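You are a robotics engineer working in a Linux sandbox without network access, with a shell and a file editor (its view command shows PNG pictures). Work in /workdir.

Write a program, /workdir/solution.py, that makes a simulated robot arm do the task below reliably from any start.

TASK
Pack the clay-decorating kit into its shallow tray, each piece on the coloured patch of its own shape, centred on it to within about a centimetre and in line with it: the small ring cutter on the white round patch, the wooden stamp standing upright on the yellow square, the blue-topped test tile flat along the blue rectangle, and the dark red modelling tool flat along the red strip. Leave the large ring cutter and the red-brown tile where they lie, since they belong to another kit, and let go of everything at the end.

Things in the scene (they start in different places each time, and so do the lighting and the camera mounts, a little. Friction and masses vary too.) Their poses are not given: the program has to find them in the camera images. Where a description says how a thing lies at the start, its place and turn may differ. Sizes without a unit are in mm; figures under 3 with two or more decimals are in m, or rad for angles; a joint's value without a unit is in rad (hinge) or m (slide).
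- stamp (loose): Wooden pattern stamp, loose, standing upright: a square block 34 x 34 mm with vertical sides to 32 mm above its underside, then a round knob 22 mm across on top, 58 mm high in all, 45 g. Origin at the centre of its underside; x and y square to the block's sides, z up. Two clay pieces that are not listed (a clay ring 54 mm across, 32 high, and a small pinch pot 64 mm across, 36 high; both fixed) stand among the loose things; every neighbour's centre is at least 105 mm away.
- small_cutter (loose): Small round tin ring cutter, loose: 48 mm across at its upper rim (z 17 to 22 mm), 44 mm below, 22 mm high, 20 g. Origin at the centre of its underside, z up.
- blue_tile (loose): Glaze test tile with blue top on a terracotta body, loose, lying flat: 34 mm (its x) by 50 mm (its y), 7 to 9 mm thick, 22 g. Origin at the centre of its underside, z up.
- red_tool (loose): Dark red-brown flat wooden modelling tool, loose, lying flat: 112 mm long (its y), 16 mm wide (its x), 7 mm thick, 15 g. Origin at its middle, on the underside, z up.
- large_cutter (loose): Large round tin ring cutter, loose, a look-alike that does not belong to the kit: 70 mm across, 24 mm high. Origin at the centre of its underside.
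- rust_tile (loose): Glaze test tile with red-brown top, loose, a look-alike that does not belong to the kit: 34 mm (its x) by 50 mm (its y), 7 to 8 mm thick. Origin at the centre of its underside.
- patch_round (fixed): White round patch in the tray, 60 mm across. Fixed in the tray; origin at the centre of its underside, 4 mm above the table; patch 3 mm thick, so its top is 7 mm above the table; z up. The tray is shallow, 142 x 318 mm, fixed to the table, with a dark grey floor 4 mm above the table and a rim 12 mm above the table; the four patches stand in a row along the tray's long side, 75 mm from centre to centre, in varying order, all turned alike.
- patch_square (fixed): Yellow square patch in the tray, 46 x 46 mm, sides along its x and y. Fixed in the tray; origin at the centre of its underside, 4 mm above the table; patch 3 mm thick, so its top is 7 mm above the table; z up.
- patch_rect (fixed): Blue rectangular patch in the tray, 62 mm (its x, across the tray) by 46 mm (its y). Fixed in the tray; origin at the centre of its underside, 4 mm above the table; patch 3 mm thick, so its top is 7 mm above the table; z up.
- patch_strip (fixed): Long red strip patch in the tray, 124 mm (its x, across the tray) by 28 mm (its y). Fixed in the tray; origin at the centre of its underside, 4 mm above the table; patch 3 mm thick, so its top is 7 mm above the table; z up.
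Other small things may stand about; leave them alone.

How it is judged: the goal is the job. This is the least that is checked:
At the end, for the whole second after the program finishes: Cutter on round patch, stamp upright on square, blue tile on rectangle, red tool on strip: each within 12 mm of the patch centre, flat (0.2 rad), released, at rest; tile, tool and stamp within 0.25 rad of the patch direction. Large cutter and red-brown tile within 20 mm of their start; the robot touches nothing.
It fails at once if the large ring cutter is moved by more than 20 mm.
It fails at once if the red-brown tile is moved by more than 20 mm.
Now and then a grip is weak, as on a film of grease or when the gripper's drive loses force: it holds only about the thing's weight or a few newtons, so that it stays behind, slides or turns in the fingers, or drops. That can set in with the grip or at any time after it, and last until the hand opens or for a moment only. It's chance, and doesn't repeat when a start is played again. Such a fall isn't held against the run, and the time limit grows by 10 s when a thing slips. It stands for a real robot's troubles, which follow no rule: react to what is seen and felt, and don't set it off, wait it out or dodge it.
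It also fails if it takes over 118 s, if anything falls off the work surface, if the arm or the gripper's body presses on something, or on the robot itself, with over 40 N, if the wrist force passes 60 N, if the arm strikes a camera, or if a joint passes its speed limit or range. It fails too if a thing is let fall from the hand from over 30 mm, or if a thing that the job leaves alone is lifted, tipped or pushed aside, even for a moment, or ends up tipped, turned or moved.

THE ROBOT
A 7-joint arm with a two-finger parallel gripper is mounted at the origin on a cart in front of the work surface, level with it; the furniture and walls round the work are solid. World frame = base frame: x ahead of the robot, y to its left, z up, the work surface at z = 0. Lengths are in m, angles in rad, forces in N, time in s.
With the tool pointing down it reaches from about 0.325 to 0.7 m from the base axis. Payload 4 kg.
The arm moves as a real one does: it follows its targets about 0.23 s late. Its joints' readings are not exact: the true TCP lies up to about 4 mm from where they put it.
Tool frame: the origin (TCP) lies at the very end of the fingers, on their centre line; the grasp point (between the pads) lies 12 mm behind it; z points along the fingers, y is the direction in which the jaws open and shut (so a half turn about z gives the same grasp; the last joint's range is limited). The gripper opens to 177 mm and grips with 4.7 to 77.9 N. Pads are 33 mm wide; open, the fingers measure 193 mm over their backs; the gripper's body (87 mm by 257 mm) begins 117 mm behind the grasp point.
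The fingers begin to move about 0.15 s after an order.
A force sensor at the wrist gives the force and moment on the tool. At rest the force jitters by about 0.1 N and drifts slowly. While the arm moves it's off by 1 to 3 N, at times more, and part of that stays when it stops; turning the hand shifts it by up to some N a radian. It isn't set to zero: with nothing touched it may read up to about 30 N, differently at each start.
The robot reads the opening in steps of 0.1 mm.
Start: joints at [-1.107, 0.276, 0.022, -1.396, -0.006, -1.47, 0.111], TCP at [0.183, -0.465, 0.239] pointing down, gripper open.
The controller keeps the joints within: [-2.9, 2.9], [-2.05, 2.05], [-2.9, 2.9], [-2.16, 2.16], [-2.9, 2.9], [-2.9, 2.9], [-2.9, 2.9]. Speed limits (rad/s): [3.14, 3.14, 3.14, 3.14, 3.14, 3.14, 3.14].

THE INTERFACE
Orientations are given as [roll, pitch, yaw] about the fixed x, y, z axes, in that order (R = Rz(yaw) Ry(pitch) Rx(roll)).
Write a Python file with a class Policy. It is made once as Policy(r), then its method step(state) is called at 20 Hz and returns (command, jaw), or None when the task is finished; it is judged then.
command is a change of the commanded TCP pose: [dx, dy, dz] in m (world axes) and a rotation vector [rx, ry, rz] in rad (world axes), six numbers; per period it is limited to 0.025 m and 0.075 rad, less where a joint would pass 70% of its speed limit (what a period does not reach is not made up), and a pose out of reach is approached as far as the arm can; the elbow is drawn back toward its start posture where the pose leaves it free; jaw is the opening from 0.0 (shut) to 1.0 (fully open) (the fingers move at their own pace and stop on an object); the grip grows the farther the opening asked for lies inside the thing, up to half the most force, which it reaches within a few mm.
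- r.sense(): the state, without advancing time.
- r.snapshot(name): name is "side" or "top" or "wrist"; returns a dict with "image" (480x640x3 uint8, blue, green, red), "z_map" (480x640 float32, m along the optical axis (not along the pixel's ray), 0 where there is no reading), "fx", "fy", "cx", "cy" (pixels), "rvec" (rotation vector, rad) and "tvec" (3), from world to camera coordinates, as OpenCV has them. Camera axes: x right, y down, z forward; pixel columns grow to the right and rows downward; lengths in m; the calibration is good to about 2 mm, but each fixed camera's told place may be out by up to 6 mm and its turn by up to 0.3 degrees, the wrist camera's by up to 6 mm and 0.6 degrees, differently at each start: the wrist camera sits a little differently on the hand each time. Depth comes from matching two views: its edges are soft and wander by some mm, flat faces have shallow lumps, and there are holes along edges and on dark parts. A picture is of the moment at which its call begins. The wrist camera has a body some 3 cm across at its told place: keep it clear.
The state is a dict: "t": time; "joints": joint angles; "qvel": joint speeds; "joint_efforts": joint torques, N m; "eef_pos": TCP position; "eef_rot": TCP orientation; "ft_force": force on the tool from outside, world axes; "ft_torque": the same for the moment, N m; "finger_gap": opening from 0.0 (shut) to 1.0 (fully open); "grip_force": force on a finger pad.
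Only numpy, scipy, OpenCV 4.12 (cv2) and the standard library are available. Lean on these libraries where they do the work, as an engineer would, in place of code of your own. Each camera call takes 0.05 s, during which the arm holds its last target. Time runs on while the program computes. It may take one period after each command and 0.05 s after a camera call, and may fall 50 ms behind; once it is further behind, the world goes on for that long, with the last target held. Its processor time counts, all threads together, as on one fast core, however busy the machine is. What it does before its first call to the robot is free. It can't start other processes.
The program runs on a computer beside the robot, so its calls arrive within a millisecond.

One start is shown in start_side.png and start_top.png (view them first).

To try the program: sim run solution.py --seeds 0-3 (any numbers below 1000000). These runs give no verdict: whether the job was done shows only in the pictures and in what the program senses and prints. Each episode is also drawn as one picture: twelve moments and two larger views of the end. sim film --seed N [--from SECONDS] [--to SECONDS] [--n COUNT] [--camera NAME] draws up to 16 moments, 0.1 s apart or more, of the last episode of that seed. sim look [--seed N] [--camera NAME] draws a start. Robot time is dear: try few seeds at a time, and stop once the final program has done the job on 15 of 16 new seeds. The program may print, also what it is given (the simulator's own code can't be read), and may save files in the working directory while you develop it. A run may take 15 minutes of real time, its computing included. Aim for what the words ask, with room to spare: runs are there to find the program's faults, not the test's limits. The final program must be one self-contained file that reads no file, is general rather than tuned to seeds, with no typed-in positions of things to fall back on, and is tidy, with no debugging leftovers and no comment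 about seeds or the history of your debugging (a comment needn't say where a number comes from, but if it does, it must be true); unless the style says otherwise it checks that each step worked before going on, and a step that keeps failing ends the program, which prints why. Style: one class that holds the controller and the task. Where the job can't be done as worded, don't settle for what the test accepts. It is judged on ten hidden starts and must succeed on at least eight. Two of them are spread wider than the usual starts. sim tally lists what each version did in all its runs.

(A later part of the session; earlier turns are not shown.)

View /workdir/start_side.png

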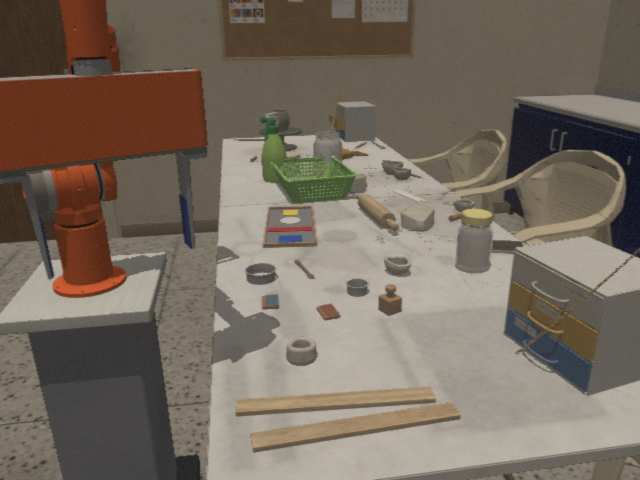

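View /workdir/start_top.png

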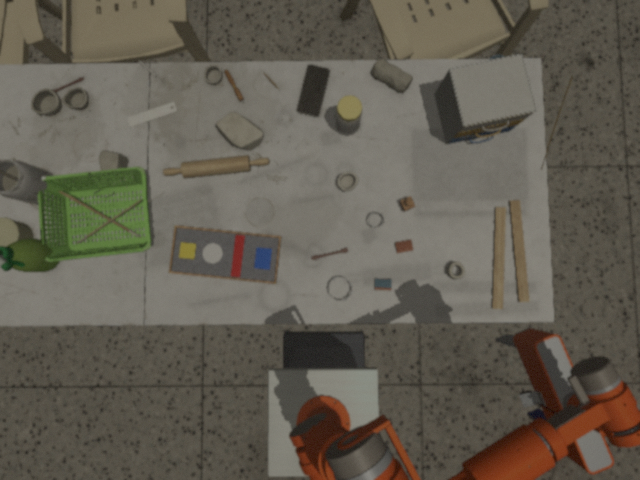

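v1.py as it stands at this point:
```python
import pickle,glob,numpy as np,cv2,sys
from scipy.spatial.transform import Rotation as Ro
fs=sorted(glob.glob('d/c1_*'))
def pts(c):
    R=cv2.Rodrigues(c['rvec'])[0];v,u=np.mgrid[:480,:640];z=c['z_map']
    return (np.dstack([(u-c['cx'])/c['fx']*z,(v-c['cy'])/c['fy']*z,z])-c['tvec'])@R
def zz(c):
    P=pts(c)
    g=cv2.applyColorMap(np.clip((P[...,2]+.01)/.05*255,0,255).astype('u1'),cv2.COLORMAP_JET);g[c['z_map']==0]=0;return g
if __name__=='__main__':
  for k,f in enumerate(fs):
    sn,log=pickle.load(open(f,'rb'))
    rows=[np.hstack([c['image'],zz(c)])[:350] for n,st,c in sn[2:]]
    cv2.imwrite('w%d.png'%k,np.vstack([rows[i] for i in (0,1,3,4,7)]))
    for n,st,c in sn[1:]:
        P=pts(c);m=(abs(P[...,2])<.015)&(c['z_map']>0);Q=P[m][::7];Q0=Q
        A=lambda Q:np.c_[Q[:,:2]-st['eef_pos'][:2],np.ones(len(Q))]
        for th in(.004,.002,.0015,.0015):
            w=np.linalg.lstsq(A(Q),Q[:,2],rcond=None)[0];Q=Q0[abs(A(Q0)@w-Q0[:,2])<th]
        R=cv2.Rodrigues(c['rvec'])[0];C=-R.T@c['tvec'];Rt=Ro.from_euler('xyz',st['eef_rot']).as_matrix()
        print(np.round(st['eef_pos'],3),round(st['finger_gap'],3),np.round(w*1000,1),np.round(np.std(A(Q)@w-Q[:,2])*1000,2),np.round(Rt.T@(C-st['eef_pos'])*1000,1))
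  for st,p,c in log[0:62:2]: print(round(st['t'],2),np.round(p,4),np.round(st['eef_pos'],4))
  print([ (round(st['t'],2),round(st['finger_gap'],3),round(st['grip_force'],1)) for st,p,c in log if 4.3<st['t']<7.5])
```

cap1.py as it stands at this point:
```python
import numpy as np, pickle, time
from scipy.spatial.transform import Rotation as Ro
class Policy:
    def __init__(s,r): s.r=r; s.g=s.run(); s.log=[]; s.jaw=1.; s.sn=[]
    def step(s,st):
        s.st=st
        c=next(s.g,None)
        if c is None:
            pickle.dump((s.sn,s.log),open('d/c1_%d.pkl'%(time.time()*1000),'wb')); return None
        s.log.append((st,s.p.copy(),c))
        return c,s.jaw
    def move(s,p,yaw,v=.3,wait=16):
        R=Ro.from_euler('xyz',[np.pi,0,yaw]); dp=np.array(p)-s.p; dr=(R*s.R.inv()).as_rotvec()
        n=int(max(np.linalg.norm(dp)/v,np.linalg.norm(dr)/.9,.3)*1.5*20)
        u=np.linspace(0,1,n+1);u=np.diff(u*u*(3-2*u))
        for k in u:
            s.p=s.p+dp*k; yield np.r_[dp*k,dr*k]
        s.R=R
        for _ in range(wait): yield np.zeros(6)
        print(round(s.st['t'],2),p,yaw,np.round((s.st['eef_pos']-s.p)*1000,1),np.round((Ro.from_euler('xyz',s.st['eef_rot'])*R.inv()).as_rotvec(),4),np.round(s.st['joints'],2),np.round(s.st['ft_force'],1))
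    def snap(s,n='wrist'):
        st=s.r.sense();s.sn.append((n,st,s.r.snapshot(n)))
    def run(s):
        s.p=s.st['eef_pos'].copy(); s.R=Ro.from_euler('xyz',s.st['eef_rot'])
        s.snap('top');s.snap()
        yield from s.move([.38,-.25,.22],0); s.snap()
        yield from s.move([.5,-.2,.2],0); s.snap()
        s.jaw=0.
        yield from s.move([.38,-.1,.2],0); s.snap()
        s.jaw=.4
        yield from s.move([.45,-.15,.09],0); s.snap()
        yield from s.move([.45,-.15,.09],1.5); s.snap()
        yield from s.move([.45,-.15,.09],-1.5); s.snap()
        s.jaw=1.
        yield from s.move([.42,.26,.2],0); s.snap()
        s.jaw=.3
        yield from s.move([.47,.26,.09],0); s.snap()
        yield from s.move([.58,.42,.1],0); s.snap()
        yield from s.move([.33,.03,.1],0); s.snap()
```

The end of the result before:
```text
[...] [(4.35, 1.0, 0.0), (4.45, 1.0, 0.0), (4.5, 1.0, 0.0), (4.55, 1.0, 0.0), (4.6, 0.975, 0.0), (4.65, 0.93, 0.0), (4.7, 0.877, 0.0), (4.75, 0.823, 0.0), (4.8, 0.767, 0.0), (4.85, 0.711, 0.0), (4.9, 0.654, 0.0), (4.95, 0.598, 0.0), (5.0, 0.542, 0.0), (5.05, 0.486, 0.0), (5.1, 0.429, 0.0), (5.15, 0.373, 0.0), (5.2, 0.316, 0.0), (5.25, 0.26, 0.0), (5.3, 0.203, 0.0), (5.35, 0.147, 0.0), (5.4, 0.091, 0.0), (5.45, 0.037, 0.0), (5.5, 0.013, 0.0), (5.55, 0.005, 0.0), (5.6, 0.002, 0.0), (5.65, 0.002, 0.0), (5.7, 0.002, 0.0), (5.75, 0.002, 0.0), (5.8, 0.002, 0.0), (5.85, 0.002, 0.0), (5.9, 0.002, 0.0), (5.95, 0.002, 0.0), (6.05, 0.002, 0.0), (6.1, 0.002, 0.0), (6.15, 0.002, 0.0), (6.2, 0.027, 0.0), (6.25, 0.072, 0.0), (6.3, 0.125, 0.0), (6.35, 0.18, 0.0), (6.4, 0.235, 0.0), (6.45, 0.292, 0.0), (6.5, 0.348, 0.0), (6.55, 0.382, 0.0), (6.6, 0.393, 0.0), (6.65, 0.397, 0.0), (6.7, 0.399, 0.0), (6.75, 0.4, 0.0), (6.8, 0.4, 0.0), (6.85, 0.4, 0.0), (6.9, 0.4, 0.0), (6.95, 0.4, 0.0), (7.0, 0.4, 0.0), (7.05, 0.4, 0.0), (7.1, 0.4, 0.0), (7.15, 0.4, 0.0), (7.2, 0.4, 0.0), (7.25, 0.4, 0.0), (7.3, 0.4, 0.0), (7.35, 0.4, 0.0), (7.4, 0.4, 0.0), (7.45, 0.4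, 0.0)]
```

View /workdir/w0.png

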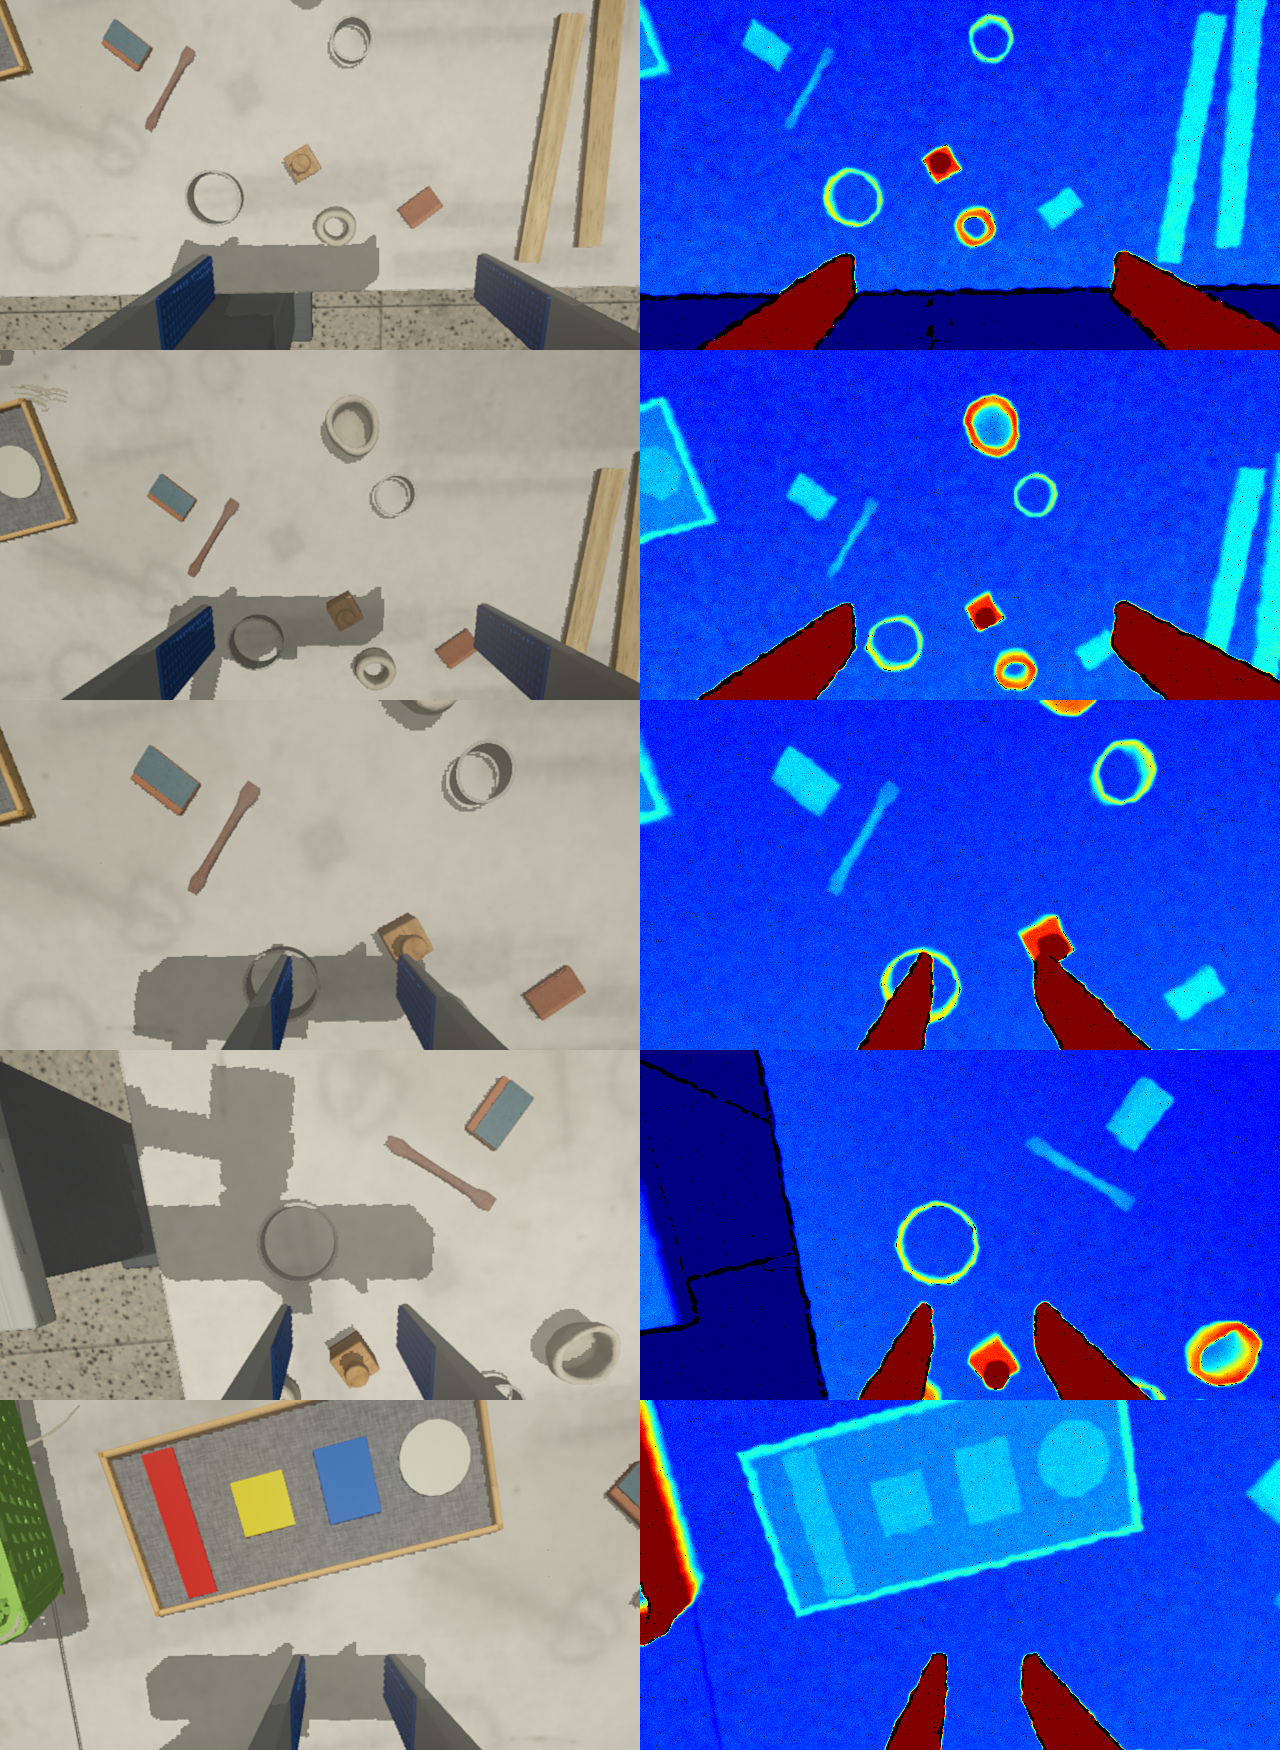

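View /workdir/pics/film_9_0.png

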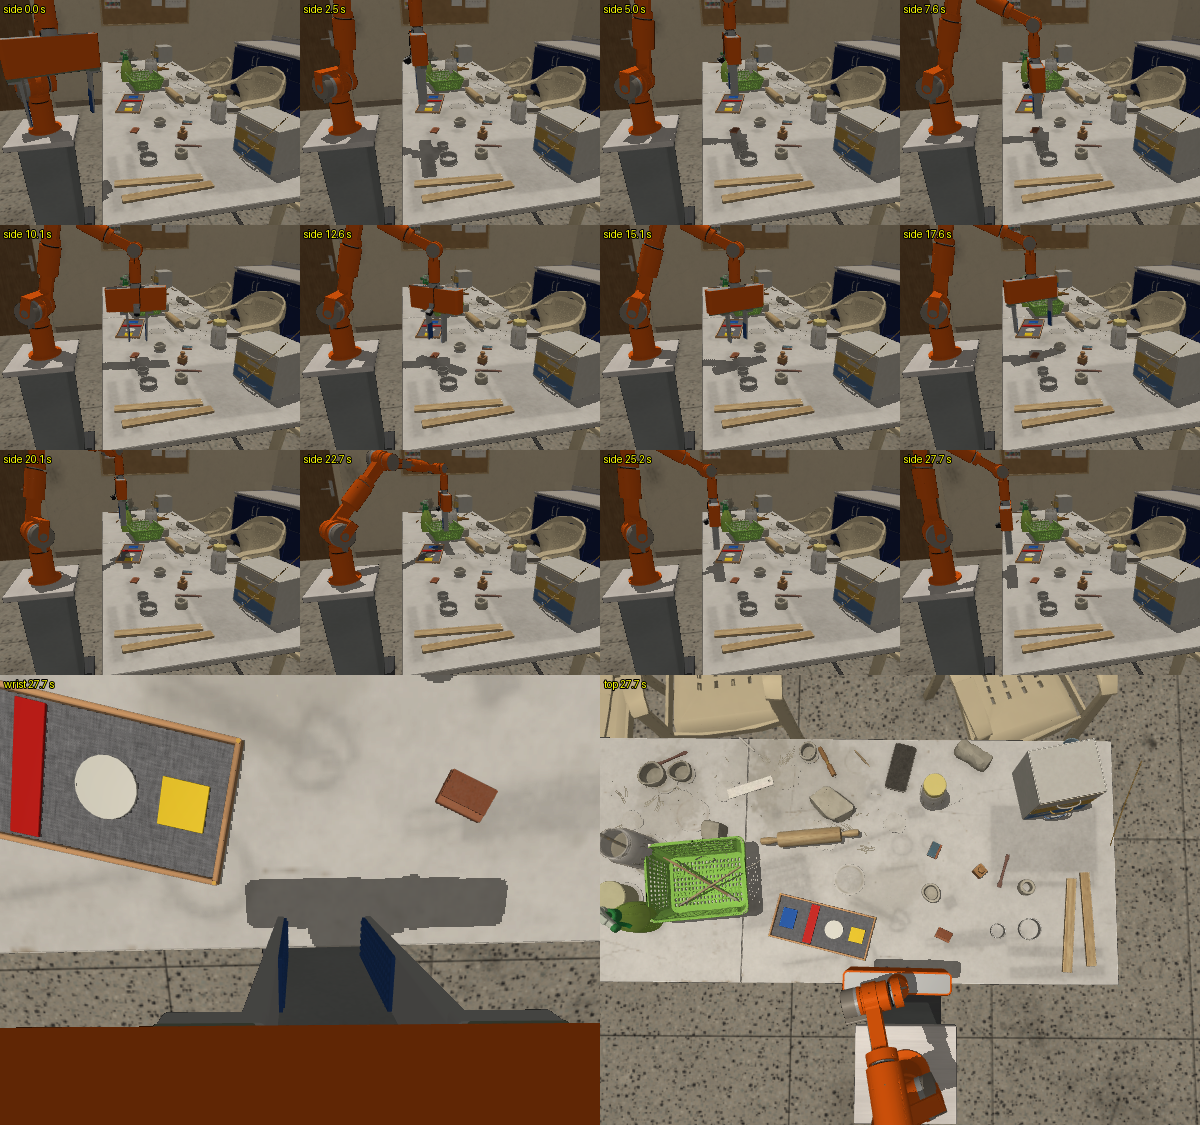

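```bash
cd /workdir; cat > v2.py <<'E'
from v1 import *
import matplotlib
E
python3 -c "import matplotlib" ; cat > v2.py <<'E'
from v1 import *
views=[]
for f in sorted(glob.glob('d/c0_*')):
    o=pickle.load(open(f,'rb'));views.append((o['st'],o['wrist']))
for f in fs:
    sn,log=pickle.load(open(f,'rb'))
    views+=[(st,c) for n,st,c in (sn[2],sn[3],sn[5],sn[9])]
ims=[]
for st,c in views:
    Rt=Ro.from_euler('xyz',st['eef_rot']).as_matrix()
    P=((pts(c)-st['eef_pos'])@Rt)[c['z_map']>0]*1000
    g=st['finger_gap']*177/2
    out=[]
    for sg in(-1,1):
        Q=P[(abs(P[:,1]-sg*g)<25)&(abs(P[:,0])<35)&(P[:,2]>-70)&(P[:,2]<15)]
        m=(Q[:,2]>-45)&(Q[:,2]<-15)
        inner=Q[m&(abs(Q[:,0])<7)]
        out+=[np.median(inner[:,1])-sg*g if len(inner) else np.nan,np.percentile(Q[m,0],90),np.percentile(Q[:,2],99.5)]
        if len(ims)<8 or st['finger_gap']<.5 and len(ims)<16:
            im=np.zeros((450,600,3),'u1')
            for q in Q:
                cv2.circle(im,(int(150+q[0]*5),int(370+q[2]*5)),1,(255,255,255));cv2.circle(im,(int(450+(q[1]-sg*g)*5),int(370+q[2]*5)),1,(0,255,255))
            cv2.line(im,(0,370),(600,370),(0,0,255));cv2.line(im,(150,0),(150,450),(0,0,255));cv2.line(im,(450,0),(450,450),(0,0,255))
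            ims.append(cv2.resize(im,None,fx=.7,fy=.7,interpolation=cv2.INTER_AREA))
    print(round(g),np.round(out,1))
cv2.imwrite('a.png',np.vstack([np.hstack(ims[i:i+4]) for i in range(0,16,4)]))
sn,log=pickle.load(open(fs[0],'rb'));c=sn[5][2]
a=np.vstack([cv2.resize(x[20:220,110:560],None,fx=3,fy=3,interpolation=cv2.INTER_NEAREST) for x in (c['image'],zz(c))])
c=sn[2][2]
cv2.imwrite('b.png',np.vstack([a,cv2.resize(c['image'][230:340,60:510],None,fx=3,fy=3,interpolation=cv2.INTER_NEAREST)]))
E
python3 v2.py
```

View /workdir/a.png

View /workdir/b.png

```text
88 [-4.4 12.3  4.3 -3.6 12.7  7. ]
88 [ 1.  11.5  5.9  2.1 11.8  5. ]
88 [-0.2 15.2  9.2  0.5 14.7  3.7]
88 [ 0.8 11.7  9.8  1.3 10.2  3.2]
88 [ 1.4 20.1  9.   2.1 18.3  5.4]
88 [-0.3 16.7  9.6  0.7 16.5  7.7]
88 [-4.3 12.4  3.7 -3.6 12.8  5.9]
88 [-4.2 12.5  5.7 -3.6 12.9  8.2]
35 [-4.5 13.1 13.3 -3.8 13.2 10. ]
27 [-3.9 13.9  9.9 -3.6 13.3  7. ]
88 [ 0.8 11.8  4.5  2.3 11.8  7. ]
88 [ 1.2 11.8  5.8  2.  11.7  8.8]
35 [ 1.6 13.2  7.7  2.3 12.1  9.8]
27 [ 1.  13.1  8.8  1.6 12.6 10.4]
88 [ 0.9 11.9  8.8  1.5 10.3  8.6]
88 [ 1.2 11.9  5.2  1.2 10.6  7.7]
35 [ 1.2 12.2 10.9  1.4 11.3  9.1]
27 [ 0.9 12.4  7.1  0.8 12.1  8.3]
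Traceback (most recent call last):
  File "<string>", line 1, in <module>
    import matplotlib
ModuleNotFoundError: No module named 'matplotlib'
```

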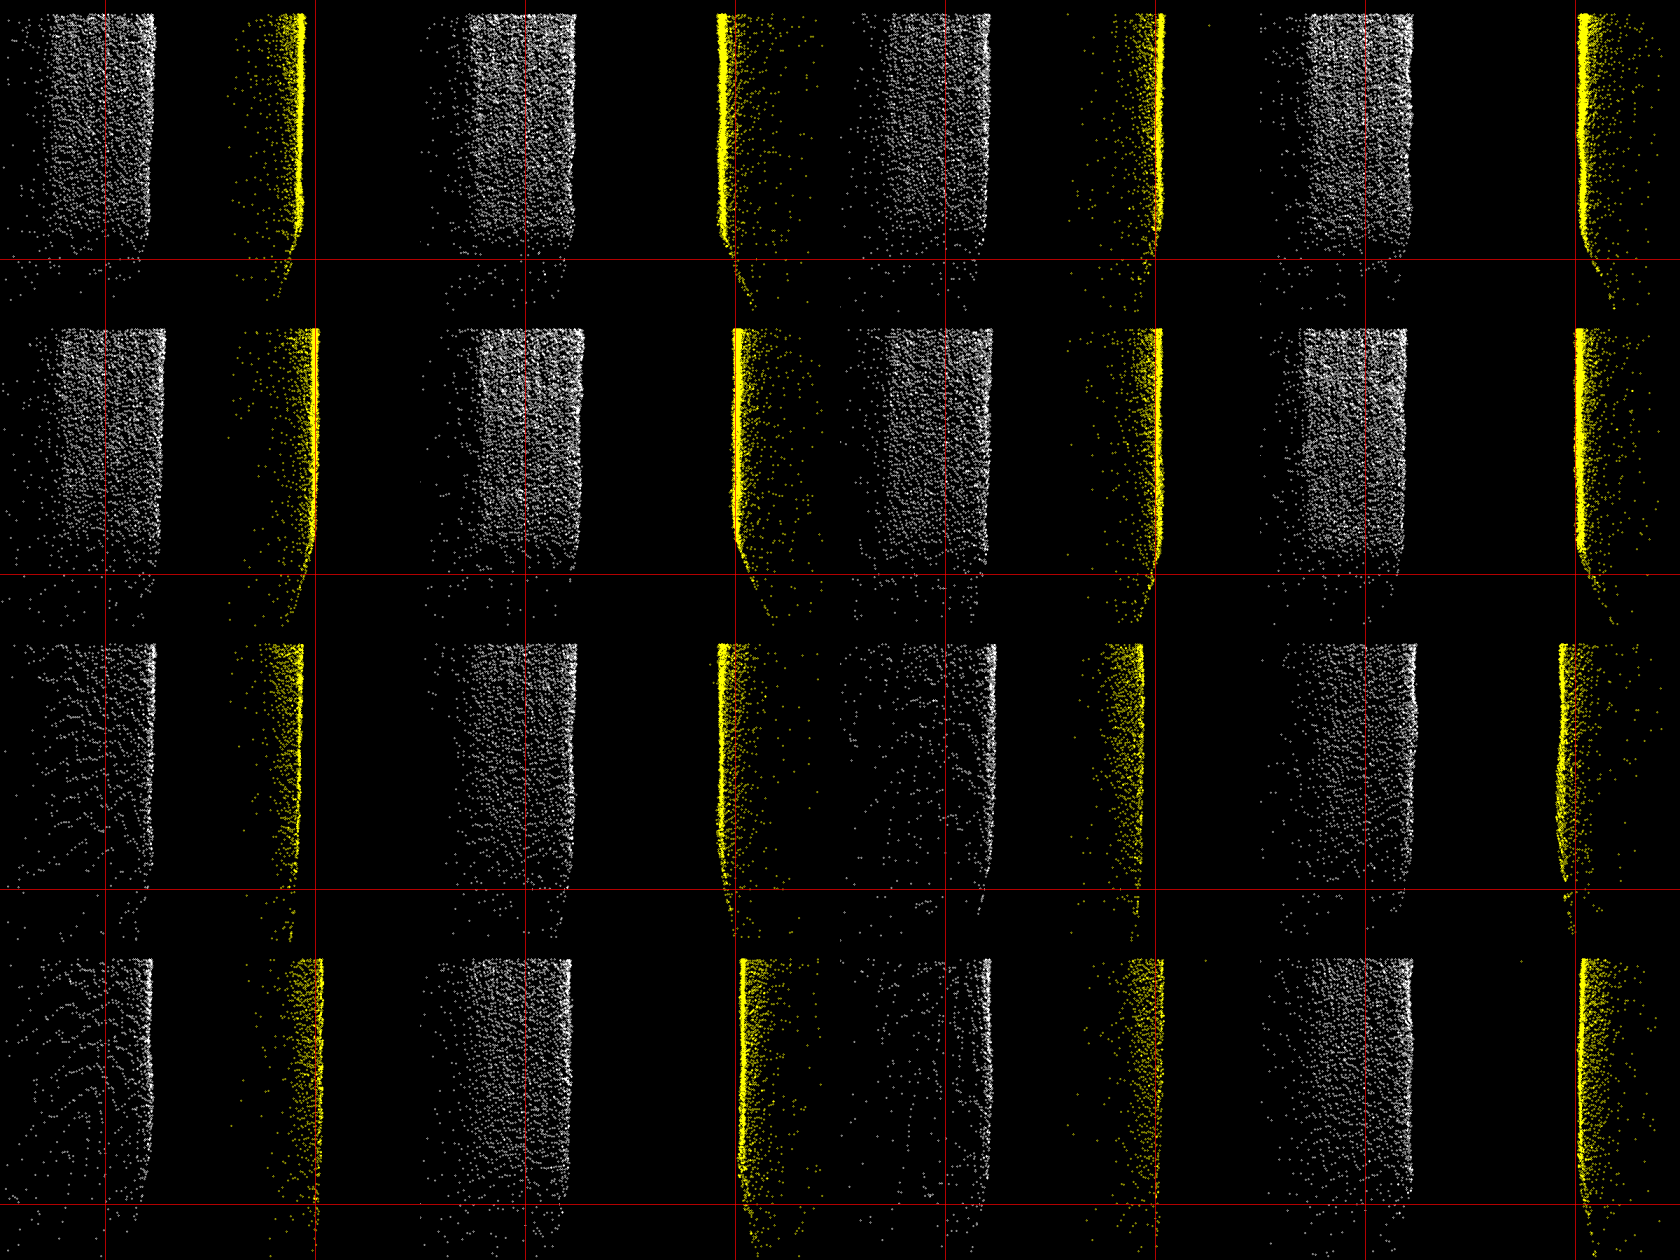

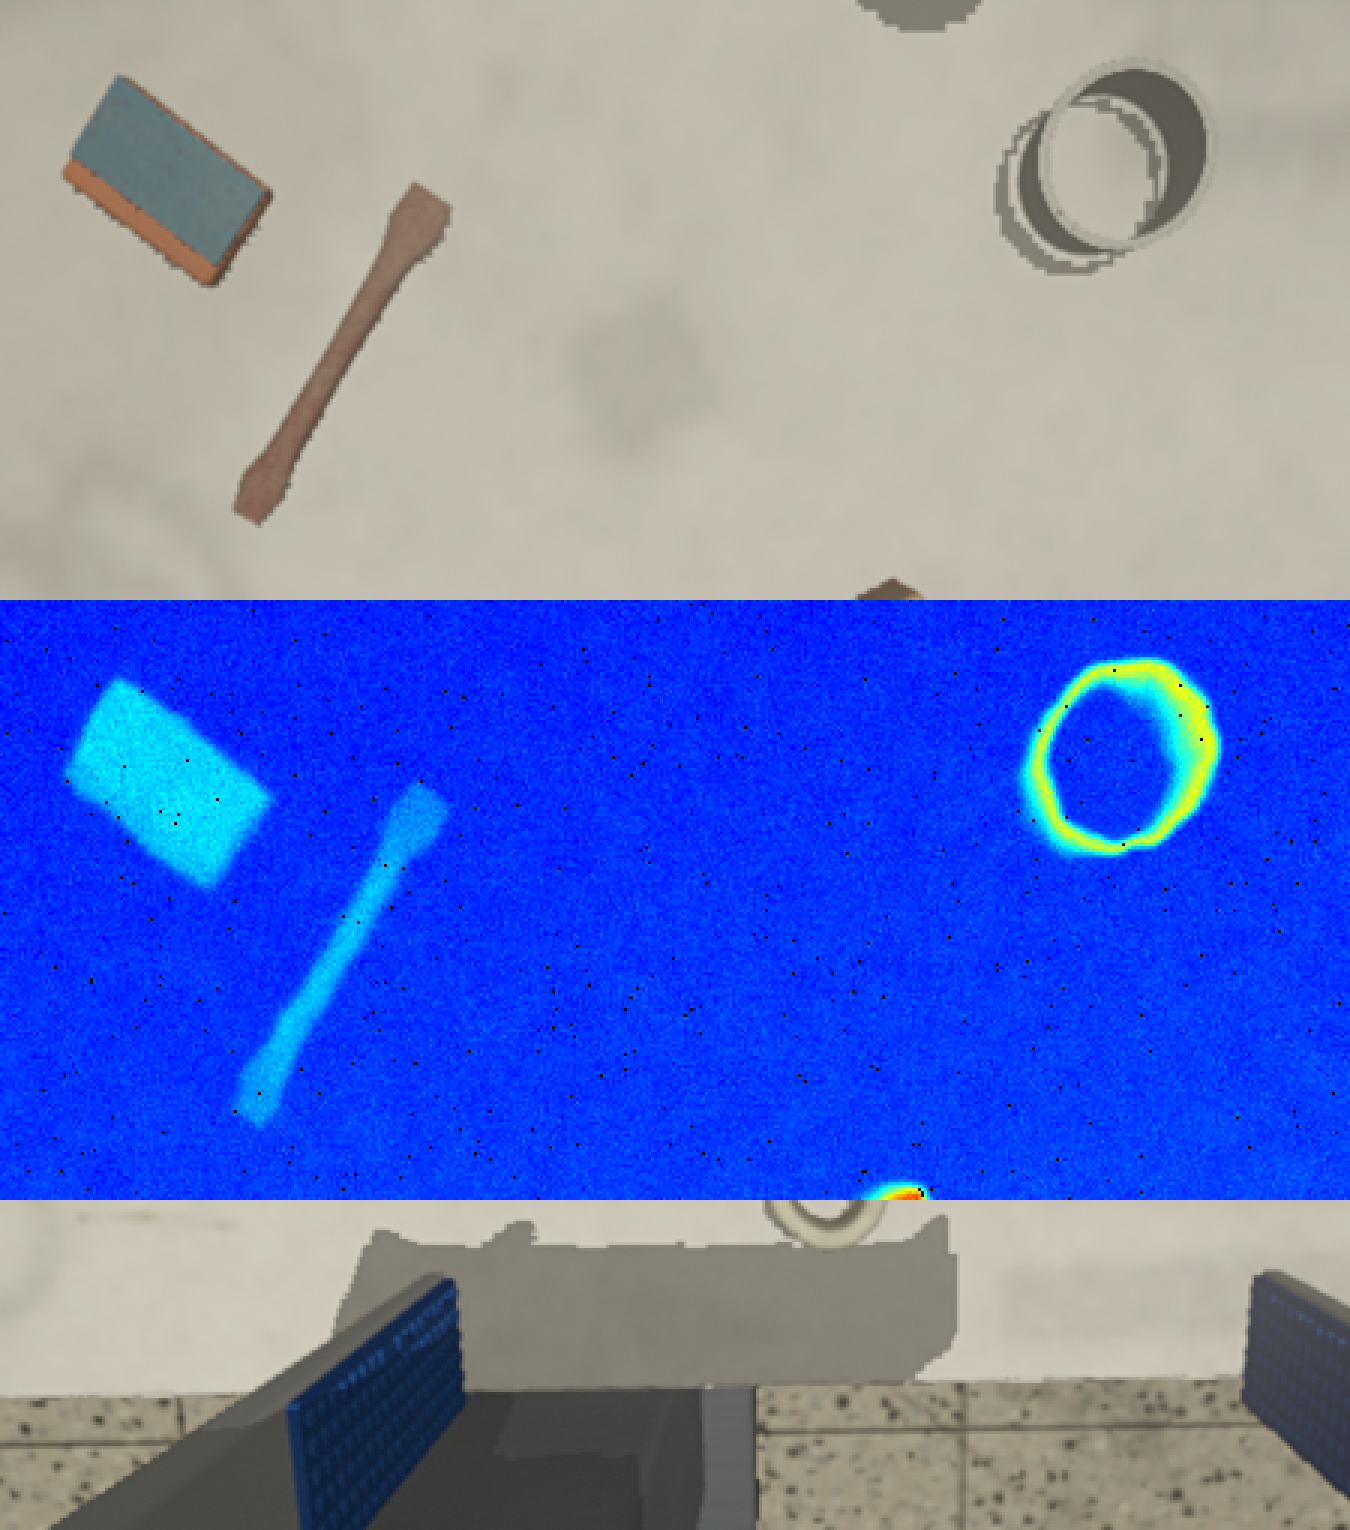

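```bash
cd /workdir; cat > cap2.py <<'E'
exec(open('/workdir/cap1.py').read().split("    def run(s):")[0])
def run(s):
        s.p=s.st['eef_pos'].copy(); s.R=Ro.from_euler('xyz',s.st['eef_rot'])
        s.snap('top');s.snap()
        for az in(-.6,-.05,.5):
            yield from s.move([.45*np.cos(az),.45*np.sin(az),.25],az,wait=10); s.snap()
        s.jaw=.2
        yield from s.move([.345,0.06,.1],0); s.snap()
        yield from s.move([.345,0.06,.004],0)
        f0=s.st['ft_force'][2];n=0
        for i in range(60):
            print(round(s.st['t'],2),round(s.p[2]*1000,2),round(s.st['eef_pos'][2]*1000,2),round(s.st['ft_force'][2]-f0,2))
            if n or s.st['ft_force'][2]-f0>2: n+=1
            if n>14: break
            d=-.0004 if n==0 else (.003 if n==1 else 0)
            s.p[2]+=d; yield np.array([0,0,d,0,0,0])
Policy.run=run
E
python3 - <<'E'
s=open('cap2.py').read()
open('cap2.py','w').write(open('cap1.py').read().split("    def run(s):")[0].replace('c1_','c2_')+s.split('\n',1)[1])
E
sim run cap2.py --seeds 3-4 ; cat > v3.py <<'E'
from v1 import *
for f in sorted(glob.glob('d/c[12]_*')):
    sn,log=pickle.load(open(f,'rb'))
    ims=[]
    for k in ((2,8) if 'c1' in f else (2,4)):
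        c=sn[k][2];P=pts(c);im=c['image'].astype('f4')+4
        t=np.median(im[(abs(P[...,2])<.003)&(c['z_map']>0)],0);L=np.log(im/t)
        rg=L[...,2]-L[...,1];bg=L[...,0]-L[...,1]
        m=(P[...,2]>.004)&(P[...,2]<.07)&(c['z_map']>.3)
        if k>2: m&=(np.hypot(rg,bg)>.3)|(L[...,1]>-.25)
        n,lab,stt,_=cv2.connectedComponentsWithStats(cv2.erode(m.astype('u1'),np.ones((3,3))))
        print(f,k,t)
        for i in range(1,n):
            if 80<stt[i,4]<2600:
                q=lab==i;print('  ',stt[i,4],np.round(P[q].mean(0),3),np.round(np.percentile(P[q][:,2],90),3),'rg',np.round(np.percentile(rg[q],[10,50,90]),2),'bg',np.round(np.percentile(bg[q],[10,50,90]),2),'L',np.round(np.median(L[q][:,1]),2))
E
python3 v3.py
```

```text
seed 3: ran (12.05 s)
  peaks (forces smoothed over 0.04 s; joint_speed as a share of its limit): {'wrist_N': 11.02, 'joint_speed': 0.25}
  printed:
    2.0 [np.float64(0.37140102670935526), np.float64(-0.25408911302776593), 0.25] -0.6 [-2.3 -2.   4. ] [-0.0059 -0.005  -0.0051] [-0.65  0.13  0.19 -1.54 -0.03 -1.47  0.15] [ 2.7 -0.1 -0.3]
    3.75 [np.float64(0.44943761717773484), np.float64(-0.02249062617180525), 0.25] -0.05 [-2.  -1.7  3.5] [-0.001  -0.0063 -0.0034] [-0.19  0.11  0.29 -1.56 -0.03 -1.47  0.16] [ 2.5  0.1 -0.3]
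    5.5 [np.float64(0.3949121528506678), np.float64(0.21574149237189136), 0.25] 0.5 [-1.9 -1.7  3.5] [ 0.0026 -0.0059 -0.0048] [ 0.31  0.1   0.35 -1.57 -0.04 -1.47  0.17] [ 2.6 -0.2 -0.4]
    7.45 [0.345, 0.06, 0.1] 0 [-2.2  0.7  3.4] [-0.0003 -0.0058  0.0008] [ 0.34  0.04 -0.01 -2.06 -0.   -1.03  0.33] [ 2.7  0.1 -0.5]
    8.75 [0.345, 0.06, 0.004] 0 [-1.7 -1.5  3.7] [-0.0003 -0.0065 -0.0044] [ 0.54  0.25 -0.25 -2.16  0.09 -0.74  0.24] [ 2.6  0.1 -0.4]
    8.75 4.0 7.68 0.0
    8.8 3.6 7.65 0.06
    8.85 3.2 7.61 0.08
    8.9 2.8 7.5 -0.02
    8.95 2.4 7.31 0.17
    9.0 2.0 7.05 0.04
    9.05 1.6 6.74 -0.06
    9.1 1.2 6.39 0.06
    9.15 0.8 6.02 0.17
    9.2 0.4 5.64 0.16
    9.25 -0.0 5.26 0.33
    9.3 -0.4 4.87 0.44
    9.35 -0.8 4.47 0.19
    9.4 -1.2 4.08 0.23
    9.45 -1.6 3.68 0.32
    9.5 -2.0 3.28 0.51
    9.55 -2.4 2.88 0.43
    9.6 -2.8 2.48 0.39
    9.65 -3.2 2.09 0.16
    9.7 -3.6 1.69 0.23
    9.75 -4.0 1.29 0.41
    9.8 -4.4 0.89 0.31
    9.85 -4.8 0.49 0.28
    9.9 -5.2 0.09 0.39
    9.95 -5.6 -0.31 0.38
    10.0 -6.0 -0.71 0.05
    10.05 -6.4 -1.1 2.34
    10.1 -3.4 -1.19 10.12
    10.15 -3.4 -1.23 13.04
    10.2 -3.4 -1.19 9.73
    10.25 -3.4 -1.17 7.29
    10.3 -3.4 -1.14 6.06
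    10.35 -3.4 -1.13 5.16
    10.4 -3.4 -1.12 4.55
    10.45 -3.4 -1.12 4.28
    10.5 -3.4 -1.11 4.32
    10.55 -3.4 -1.08 2.57
    10.6 -3.4 -1.04 0.49
    10.65 -3.4 -1.03 -0.36
    10.7 -3.4 -0.99 -0.05
    10.75 -3.4 -0.91 -0.21
seed 4: ran (12.05 s)
  peaks (forces smoothed over 0.04 s; joint_speed as a share of its limit): {'wrist_N': 11.03, 'joint_speed': 0.25}
  printed:
    2.0 [np.float64(0.37140102670935526), np.float64(-0.25408911302776593), 0.25] -0.6 [-2.3 -2.   4. ] [-0.0059 -0.005  -0.0051] [-0.65  0.13  0.19 -1.54 -0.03 -1.47  0.15] [-7.1 -0.8 -2.5]
    3.75 [np.float64(0.44943761717773484), np.float64(-0.02249062617180525), 0.25] -0.05 [-2.  -1.7  3.5] [-0.001  -0.0063 -0.0034] [-0.19  0.11  0.29 -1.56 -0.03 -1.47  0.16] [-6.7 -0.7 -2.5]
    5.5 [np.float64(0.3949121528506678), np.float64(0.21574149237189136), 0.25] 0.5 [-1.9 -1.6  3.5] [ 0.0026 -0.006  -0.0048] [ 0.31  0.1   0.35 -1.57 -0.04 -1.47  0.17] [-6.4 -0.7 -2.6]
    7.45 [0.345, 0.06, 0.1] 0 [-2.2  0.7  3.4] [-0.0003 -0.0058  0.0008] [ 0.34  0.04 -0.01 -2.06 -0.   -1.03  0.33] [-6.7 -0.6 -2.9]
    8.75 [0.345, 0.06, 0.004] 0 [-1.7 -1.5  3.7] [-0.0003 -0.0065 -0.0044] [ 0.54  0.25 -0.25 -2.16  0.09 -0.74  0.24] [-6.7 -0.7 -2.7]
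    8.75 4.0 7.68 0.0
    8.8 3.6 7.65 0.15
    8.85 3.2 7.61 0.13
    8.9 2.8 7.5 0.2
    8.95 2.4 7.31 0.26
    9.0 2.0 7.05 0.04
    9.05 1.6 6.73 0.36
    9.1 1.2 6.39 0.47
    9.15 0.8 6.02 0.55
    9.2 0.4 5.64 0.52
    9.25 -0.0 5.26 0.2
    9.3 -0.4 4.87 0.19
    9.35 -0.8 4.47 0.51
    9.4 -1.2 4.08 0.19
    9.45 -1.6 3.68 0.34
    9.5 -2.0 3.28 0.28
    9.55 -2.4 2.88 0.56
    9.6 -2.8 2.48 0.34
    9.65 -3.2 2.09 0.4
    9.7 -3.6 1.69 0.4
    9.75 -4.0 1.29 0.39
    9.8 -4.4 0.89 0.36
    9.85 -4.8 0.49 0.26
    9.9 -5.2 0.09 0.31
    9.95 -5.6 -0.31 0.22
    10.0 -6.0 -0.71 0.34
    10.05 -6.4 -1.1 2.35
    10.1 -3.4 -1.19 9.95
    10.15 -3.4 -1.23 13.11
    10.2 -3.4 -1.19 9.87
    10.25 -3.4 -1.17 7.41
    10.3 -3.4 -1.14 6.02
    10.35 -3.4 -1.13 5.15
    10.4 -3.4 -1.12 4.75
    10.45 -3.4 -1.12 4.4
    10.5 -3.4 -1.12 4.24
    10.55 -3.4 -1.08 2.73
    10.6 -3.4 -1.04 0.4
    10.65 -3.4 -1.03 0.1
    10.7 -3.4 -0.99 0.07
    10.75 -3.4 -0.91 -0.16
seed 3 drawn, picture: /workdir/pics/film_11_3.png
seed 4 drawn, picture: /workdir/pics/film_11_4.png
2 run
d/c1_1799219563522.pkl 2 [182. 196. 201.]
   509 [0.584 0.132 0.009] 0.01 rg [0.15 0.17 0.2 ] bg [-0.38 -0.35 -0.27] L -0.25
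   430 [ 0.597 -0.266  0.014] 0.017 rg [-0.01 -0.    0.01] bg [-0.03 -0.02 -0.  ] L -0.27
   902 [ 0.589 -0.001  0.007] 0.008 rg [-0.22 -0.2   0.02] bg [0.02 0.08 0.09] L -0.44
   779 [ 0.451 -0.208  0.038] 0.055 rg [0.14 0.17 0.19] bg [-0.26 -0.24 -0.16] L -0.27
   722 [ 0.411 -0.086  0.016] 0.02 rg [-0.01 -0.    0.01] bg [-0.03 -0.01  0.  ] L -0.15
   769 [ 0.395 -0.357  0.008] 0.009 rg [0.27 0.28 0.29] bg [-0.18 -0.17 -0.16] L -0.47
   783 [ 0.373 -0.246  0.024] 0.03 rg [0.01 0.01 0.02] bg [-0.07 -0.06 -0.05] L -0.11
d/c1_1799219563522.pkl 8 [182. 197. 202.]
   1532 [0.588 0.508 0.038] 0.058 rg [-0.31 -0.3  -0.28] bg [-0.67 -0.64 -0.6 ] L -0.71
   995 [0.6   0.413 0.01 ] 0.011 rg [0.14 0.15 0.16] bg [-0.31 -0.3  -0.29] L -0.12
   2105 [0.627 0.182 0.007] 0.008 rg [-0.03 -0.02 -0.02] bg [-0.03 -0.02 -0.02] L 0.06
   2060 [0.609 0.255 0.006] 0.008 rg [-0.49 -0.46 -0.44] bg [0.46 0.47 0.48] L -0.44
   2104 [0.574 0.4   0.006] 0.007 rg [1.02 1.05 1.08] bg [-0.13 -0.1  -0.08] L -1.02
   1353 [0.591 0.328 0.006] 0.007 rg [0.02 0.03 0.04] bg [-1.03 -0.98 -0.95] L 0.05
   136 [0.586 0.01  0.008] 0.009 rg [0.28 0.29 0.3 ] bg [-0.21 -0.2  -0.19] L -0.42
   108 [0.567 0.144 0.011] 0.012 rg [0.13 0.13 0.14] bg [-0.27 -0.27 -0.26] L -0.07
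   90 [0.562 0.607 0.011] 0.018 rg [-0.32 -0.27 -0.26] bg [-0.74 -0.68 -0.64] L 0.02
   453 [0.532 0.287 0.011] 0.012 rg [0.13 0.14 0.15] bg [-0.29 -0.27 -0.26] L -0.06
   185 [0.542 0.56  0.011] 0.016 rg [-0.26  0.01  0.02] bg [-0.64 -0.07 -0.05] L -0.08
   888 [0.499 0.588 0.031] 0.05 rg [-0.31 -0.29 -0.27] bg [-0.72 -0.69 -0.66] L -0.15
d/c1_1799219564046.pkl 2 [179. 185. 183.]
   416 [ 0.62  -0.229  0.024] 0.031 rg [0.22 0.24 0.26] bg [-0.39 -0.37 -0.34] L -0.94
   1201 [ 0.585 -0.572  0.006] 0.007 rg [0.11 0.12 0.13] bg [-0.27 -0.26 -0.24] L -0.23
   1402 [ 0.585 -0.377  0.021] 0.027 rg [0.01 0.01 0.02] bg [-0.09 -0.07 -0.06] L -0.25
   1847 [ 0.564 -0.071  0.022] 0.032 rg [0.   0.01 0.02] bg [-0.07 -0.06 -0.05] L -0.16
   689 [ 0.453 -0.399  0.015] 0.019 rg [-0.01 -0.01  0.  ] bg [-0.02 -0.01 -0.  ] L -0.48
   218 [ 0.451 -0.296  0.014] 0.017 rg [-0.01 -0.01  0.  ] bg [-0.02 -0.01 -0.  ] L -0.29
   823 [ 0.43  -0.118  0.008] 0.009 rg [0.37 0.41 0.43] bg [-0.33 -0.3  -0.28] L -0.63
d/c1_1799219564046.pkl 8 [186. 193. 192.]
   1439 [0.587 0.505 0.036] 0.057 rg [-0.35 -0.33 -0.32] bg [-0.74 -0.7  -0.68] L -0.61
   1071 [0.626 0.616 0.01 ] 0.027 rg [-0.3  -0.28 -0.12] bg [-0.68 -0.65 -0.42] L -0.01
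   150 [0.613 0.587 0.007] 0.012 rg [-0.29 -0.28 -0.26] bg [-0.69 -0.65 -0.62] L 0.03
   342 [0.585 0.606 0.007] 0.009 rg [-0.34 -0.29 -0.26] bg [-0.73 -0.67 -0.62] L -0.03
   207 [ 0.566 -0.063  0.025] 0.032 rg [0.01 0.01 0.01] bg [-0.05 -0.05 -0.04] L -0.06
   1285 [0.543 0.627 0.006] 0.007 rg [-0.31 -0.27 -0.26] bg [-0.68 -0.64 -0.61] L 0.03
   156 [0.566 0.574 0.006] 0.007 rg [-0.33 -0.27 -0.26] bg [-0.69 -0.64 -0.62] L 0.04
   2098 [0.46  0.284 0.01 ] 0.012 rg [0.17 0.18 0.21] bg [-0.3  -0.27 -0.25] L -0.14
   150 [0.542 0.562 0.013] 0.016 rg [-0.3   0.01  0.02] bg [-0.71 -0.07 -0.06] L -0.08
   213 [0.527 0.557 0.007] 0.009 rg [-0.27 -0.26 -0.26] bg [-0.65 -0.63 -0.6 ] L 0.06
   1999 [0.466 0.304 0.006] 0.008 rg [1.18 1.22 1.41] bg [-0.11 -0.08 -0.06] L -1.15
   1142 [0.499 0.587 0.03 ] 0.05 rg [-0.32 -0.3  -0.28] bg [-0.71 -0.68 -0.65] L -0.16
   1714 [0.482 0.377 0.006] 0.008 rg [-0.71 -0.68 -0.66] bg [0.5  0.51 0.52] L -0.48
   818 [0.459 0.232 0.006] 0.007 rg [-0.01 -0.01 -0.01] bg [-0.01 -0.01 -0.  ] L 0.13
   281 [ 0.442 -0.105  0.006] 0.007 rg [0.37 0.4  0.42] bg [-0.32 -0.29 -0.27] L -0.68
   1062 [0.431 0.159 0.006] 0.007 rg [0.09 0.11 0.12] bg [-1.41 -1.35 -1.29] L -0.47
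d/c1_1799219566087.pkl 2 [190. 199. 199.]
   720 [ 0.616 -0.242  0.021] 0.027 rg [0.01 0.02 0.02] bg [-0.1  -0.08 -0.06] L -0.46
   1020 [ 0.552 -0.251  0.036] 0.054 rg [0.19 0.23 0.25] bg [-0.39 -0.36 -0.32] L -0.38
   843 [ 0.527 -0.183  0.007] 0.008 rg [0.37 0.41 0.43] bg [-0.34 -0.31 -0.29] L -0.65
   498 [0.45  0.007 0.014] 0.017 rg [-0.02  0.    0.  ] bg [-0.03 -0.01  0.  ] L -0.32
   201 [0.432 0.13  0.007] 0.009 rg [0.15 0.17 0.21] bg [-0.38 -0.34 -0.29] L -0.2
   1211 [ 0.422 -0.086  0.022] 0.03 rg [0.01 0.02 0.02] bg [-0.08 -0.06 -0.04] L -0.21
   744 [ 0.384 -0.214  0.008] 0.009 rg [-0.27 -0.24  0.35] bg [-0.27  0.1   0.11] L -0.43
   271 [0.353 0.151 0.008] 0.009 rg [0.15 0.17 0.2 ] bg [-0.38 -0.33 -0.23] L -0.21
d/c1_1799219566087.pkl 8 [190. 201. 200.]
   1406 [0.587 0.498 0.039] 0.058 rg [-0.34 -0.32 -0.3 ] bg [-0.75 -0.71 -0.67] L -0.9
   129 [0.586 0.609 0.029] 0.039 rg [-0.09  0.09  0.1 ] bg [-0.4  -0.16 -0.14] L -0.12
   81 [0.544 0.553 0.011] 0.013 rg [-0.1   0.03  0.03] bg [-0.24 -0.06 -0.04] L -0.07
   301 [0.489 0.437 0.009] 0.01 rg [0.14 0.17 0.21] bg [-0.36 -0.31 -0.28] L -0.16
   89 [0.516 0.372 0.009] 0.01 rg [0.15 0.16 0.16] bg [-0.3  -0.29 -0.29] L -0.05
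   1035 [0.499 0.584 0.03 ] 0.048 rg [-0.31 -0.28 -0.26] bg [-0.72 -0.68 -0.65] L -0.18
   318 [0.468 0.175 0.011] 0.012 rg [0.16 0.16 0.18] bg [-0.33 -0.3  -0.29] L -0.1
   393 [0.46  0.393 0.005] 0.006 rg [-0.47 -0.44 -0.42] bg [0.42 0.43 0.45] L -0.33
   1856 [0.411 0.183 0.007] 0.008 rg [1.44 1.5  1.57] bg [-0.16 -0.11 -0.06] L -1.57
   788 [0.439 0.33  0.006] 0.007 rg [0.07 0.08 0.1 ] bg [-1.21 -1.15 -1.09] L 0.05
   202 [0.441 0.414 0.005] 0.006 rg [-0.47 -0.44 -0.42] bg [0.42 0.43 0.45] L -0.33
   1300 [0.425 0.259 0.007] 0.008 rg [0. 0. 0.] bg [0.   0.01 0.01] L 0.12
   308 [ 0.436 -0.087  0.018] 0.035 rg [0.02 0.02 0.03] bg [-0.05 -0.04 -0.03] L -0.03
   197 [0.407 0.448 0.008] 0.01 rg [0.13 0.16 0.2 ] bg [-0.35 -0.3  -0.24] L -0.07
   98 [0.392 0.144 0.011] 0.012 rg [0.16 0.2  0.21] bg [-0.35 -0.34 -0.3 ] L -0.58
   652 [0.356 0.258 0.01 ] 0.011 rg [0.15 0.16 0.18] bg [-0.33 -0.3  -0.25] L -0.09
d/c2_1799219772113.pkl 2 [196. 205. 204.]
   2585 [ 0.411 -0.581  0.009] 0.011 rg [0.09 0.1  0.12] bg [-0.26 -0.23 -0.21] L -0.16
   968 [ 0.659 -0.21   0.008] 0.009 rg [0.34 0.4  0.42] bg [-0.33 -0.3  -0.28] L -0.63
   99 [ 0.591 -0.31   0.006] 0.008 rg [0.21 0.24 0.28] bg [-0.11 -0.1  -0.09] L -0.57
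   257 [ 0.456 -0.357  0.016] 0.02 rg [-0.01 -0.    0.  ] bg [-0.02 -0.    0.01] L -0.04
   1240 [0.689 0.006 0.03 ] 0.049 rg [0.19 0.23 0.26] bg [-0.39 -0.36 -0.32] L -0.9
   284 [ 0.49  -0.241  0.014] 0.018 rg [-0.01 -0.    0.  ] bg [-0.02 -0.    0.01] L 0.0
   268 [ 0.417 -0.336  0.015] 0.019 rg [-0.01 -0.    0.  ] bg [-0.02 -0.    0.01] L -0.02
   1507 [ 0.56  -0.079  0.021] 0.032 rg [0.01 0.02 0.02] bg [-0.07 -0.05 -0.04] L -0.09
   770 [ 0.482 -0.151  0.009] 0.01 rg [-0.26 -0.23  0.35] bg [-0.29  0.09  0.1 ] L -0.38
   891 [ 0.38  -0.223  0.024] 0.031 rg [0.   0.01 0.02] bg [-0.09 -0.08 -0.04] L -0.66
d/c2_1799219772113.pkl 4 [197. 206. 205.]
   105 [0.523 0.495 0.041] 0.06 rg [-0.34 -0.32 -0.31] bg [-0.75 -0.71 -0.69] L -0.72
   1246 [0.501 0.409 0.011] 0.013 rg [0.14 0.15 0.17] bg [-0.31 -0.28 -0.25] L -0.09
   1584 [0.487 0.418 0.008] 0.009 rg [-0.67 -0.62 -0.56] bg [0.44 0.47 0.5 ] L -0.51
   1175 [0.693 0.018 0.034] 0.055 rg [0.2  0.22 0.25] bg [-0.38 -0.36 -0.33] L -0.75
   1126 [0.491 0.344 0.007] 0.009 rg [0.09 0.1  0.1 ] bg [-0.9  -0.84 -0.79] L 0.07
   529 [0.538 0.182 0.011] 0.013 rg [0.13 0.15 0.18] bg [-0.32 -0.28 -0.25] L -0.09
   1506 [0.495 0.269 0.008] 0.009 rg [-0.  0.  0.] bg [-0.01 -0.01 -0.01] L 0.17
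   1666 [0.499 0.194 0.008] 0.009 rg [1.08 1.15 1.36] bg [-0.12 -0.1  -0.08] L -1.11
   82 [0.424 0.301 0.011] 0.012 rg [0.08 0.14 0.15] bg [-0.28 -0.27 -0.11] L -0.05
   741 [ 0.568 -0.089  0.018] 0.033 rg [0.01 0.02 0.02] bg [-0.06 -0.05 -0.04] L -0.05
d/c2_1799219772593.pkl 2 [147. 179. 198.]
   962 [ 0.643 -0.253  0.018] 0.022 rg [-0.13 -0.09 -0.08] bg [0.07 0.09 0.11] L 0.03
   130 [ 0.678 -0.1    0.01 ] 0.012 rg [-0.12 -0.1  -0.1 ] bg [0.13 0.14 0.16] L -0.22
   146 [ 0.557 -0.179  0.012] 0.014 rg [-0.12 -0.11 -0.1 ] bg [0.14 0.15 0.17] L -0.09
   807 [ 0.592 -0.005  0.028] 0.047 rg [0.08 0.12 0.16] bg [-0.24 -0.21 -0.17] L -0.21
   81 [ 0.444 -0.075  0.021] 0.024 rg [-0.13 -0.12 -0.09] bg [0.1  0.13 0.15] L 0.17
   188 [ 0.413 -0.099  0.022] 0.026 rg [-0.13 -0.11 -0.09] bg [0.1  0.12 0.13] L 0.14
d/c2_1799219772593.pkl 4 [150. 152. 158.]
   112 [0.522 0.492 0.043] 0.06 rg [-0.4  -0.38 -0.36] bg [-0.83 -0.77 -0.74] L -0.65
   257 [0.6   0.004 0.026] 0.028 rg [0.13 0.15 0.16] bg [-0.32 -0.31 -0.29] L 0.09
   138 [0.604 0.001 0.048] 0.051 rg [0.11 0.14 0.16] bg [-0.33 -0.31 -0.3 ] L 0.09
```

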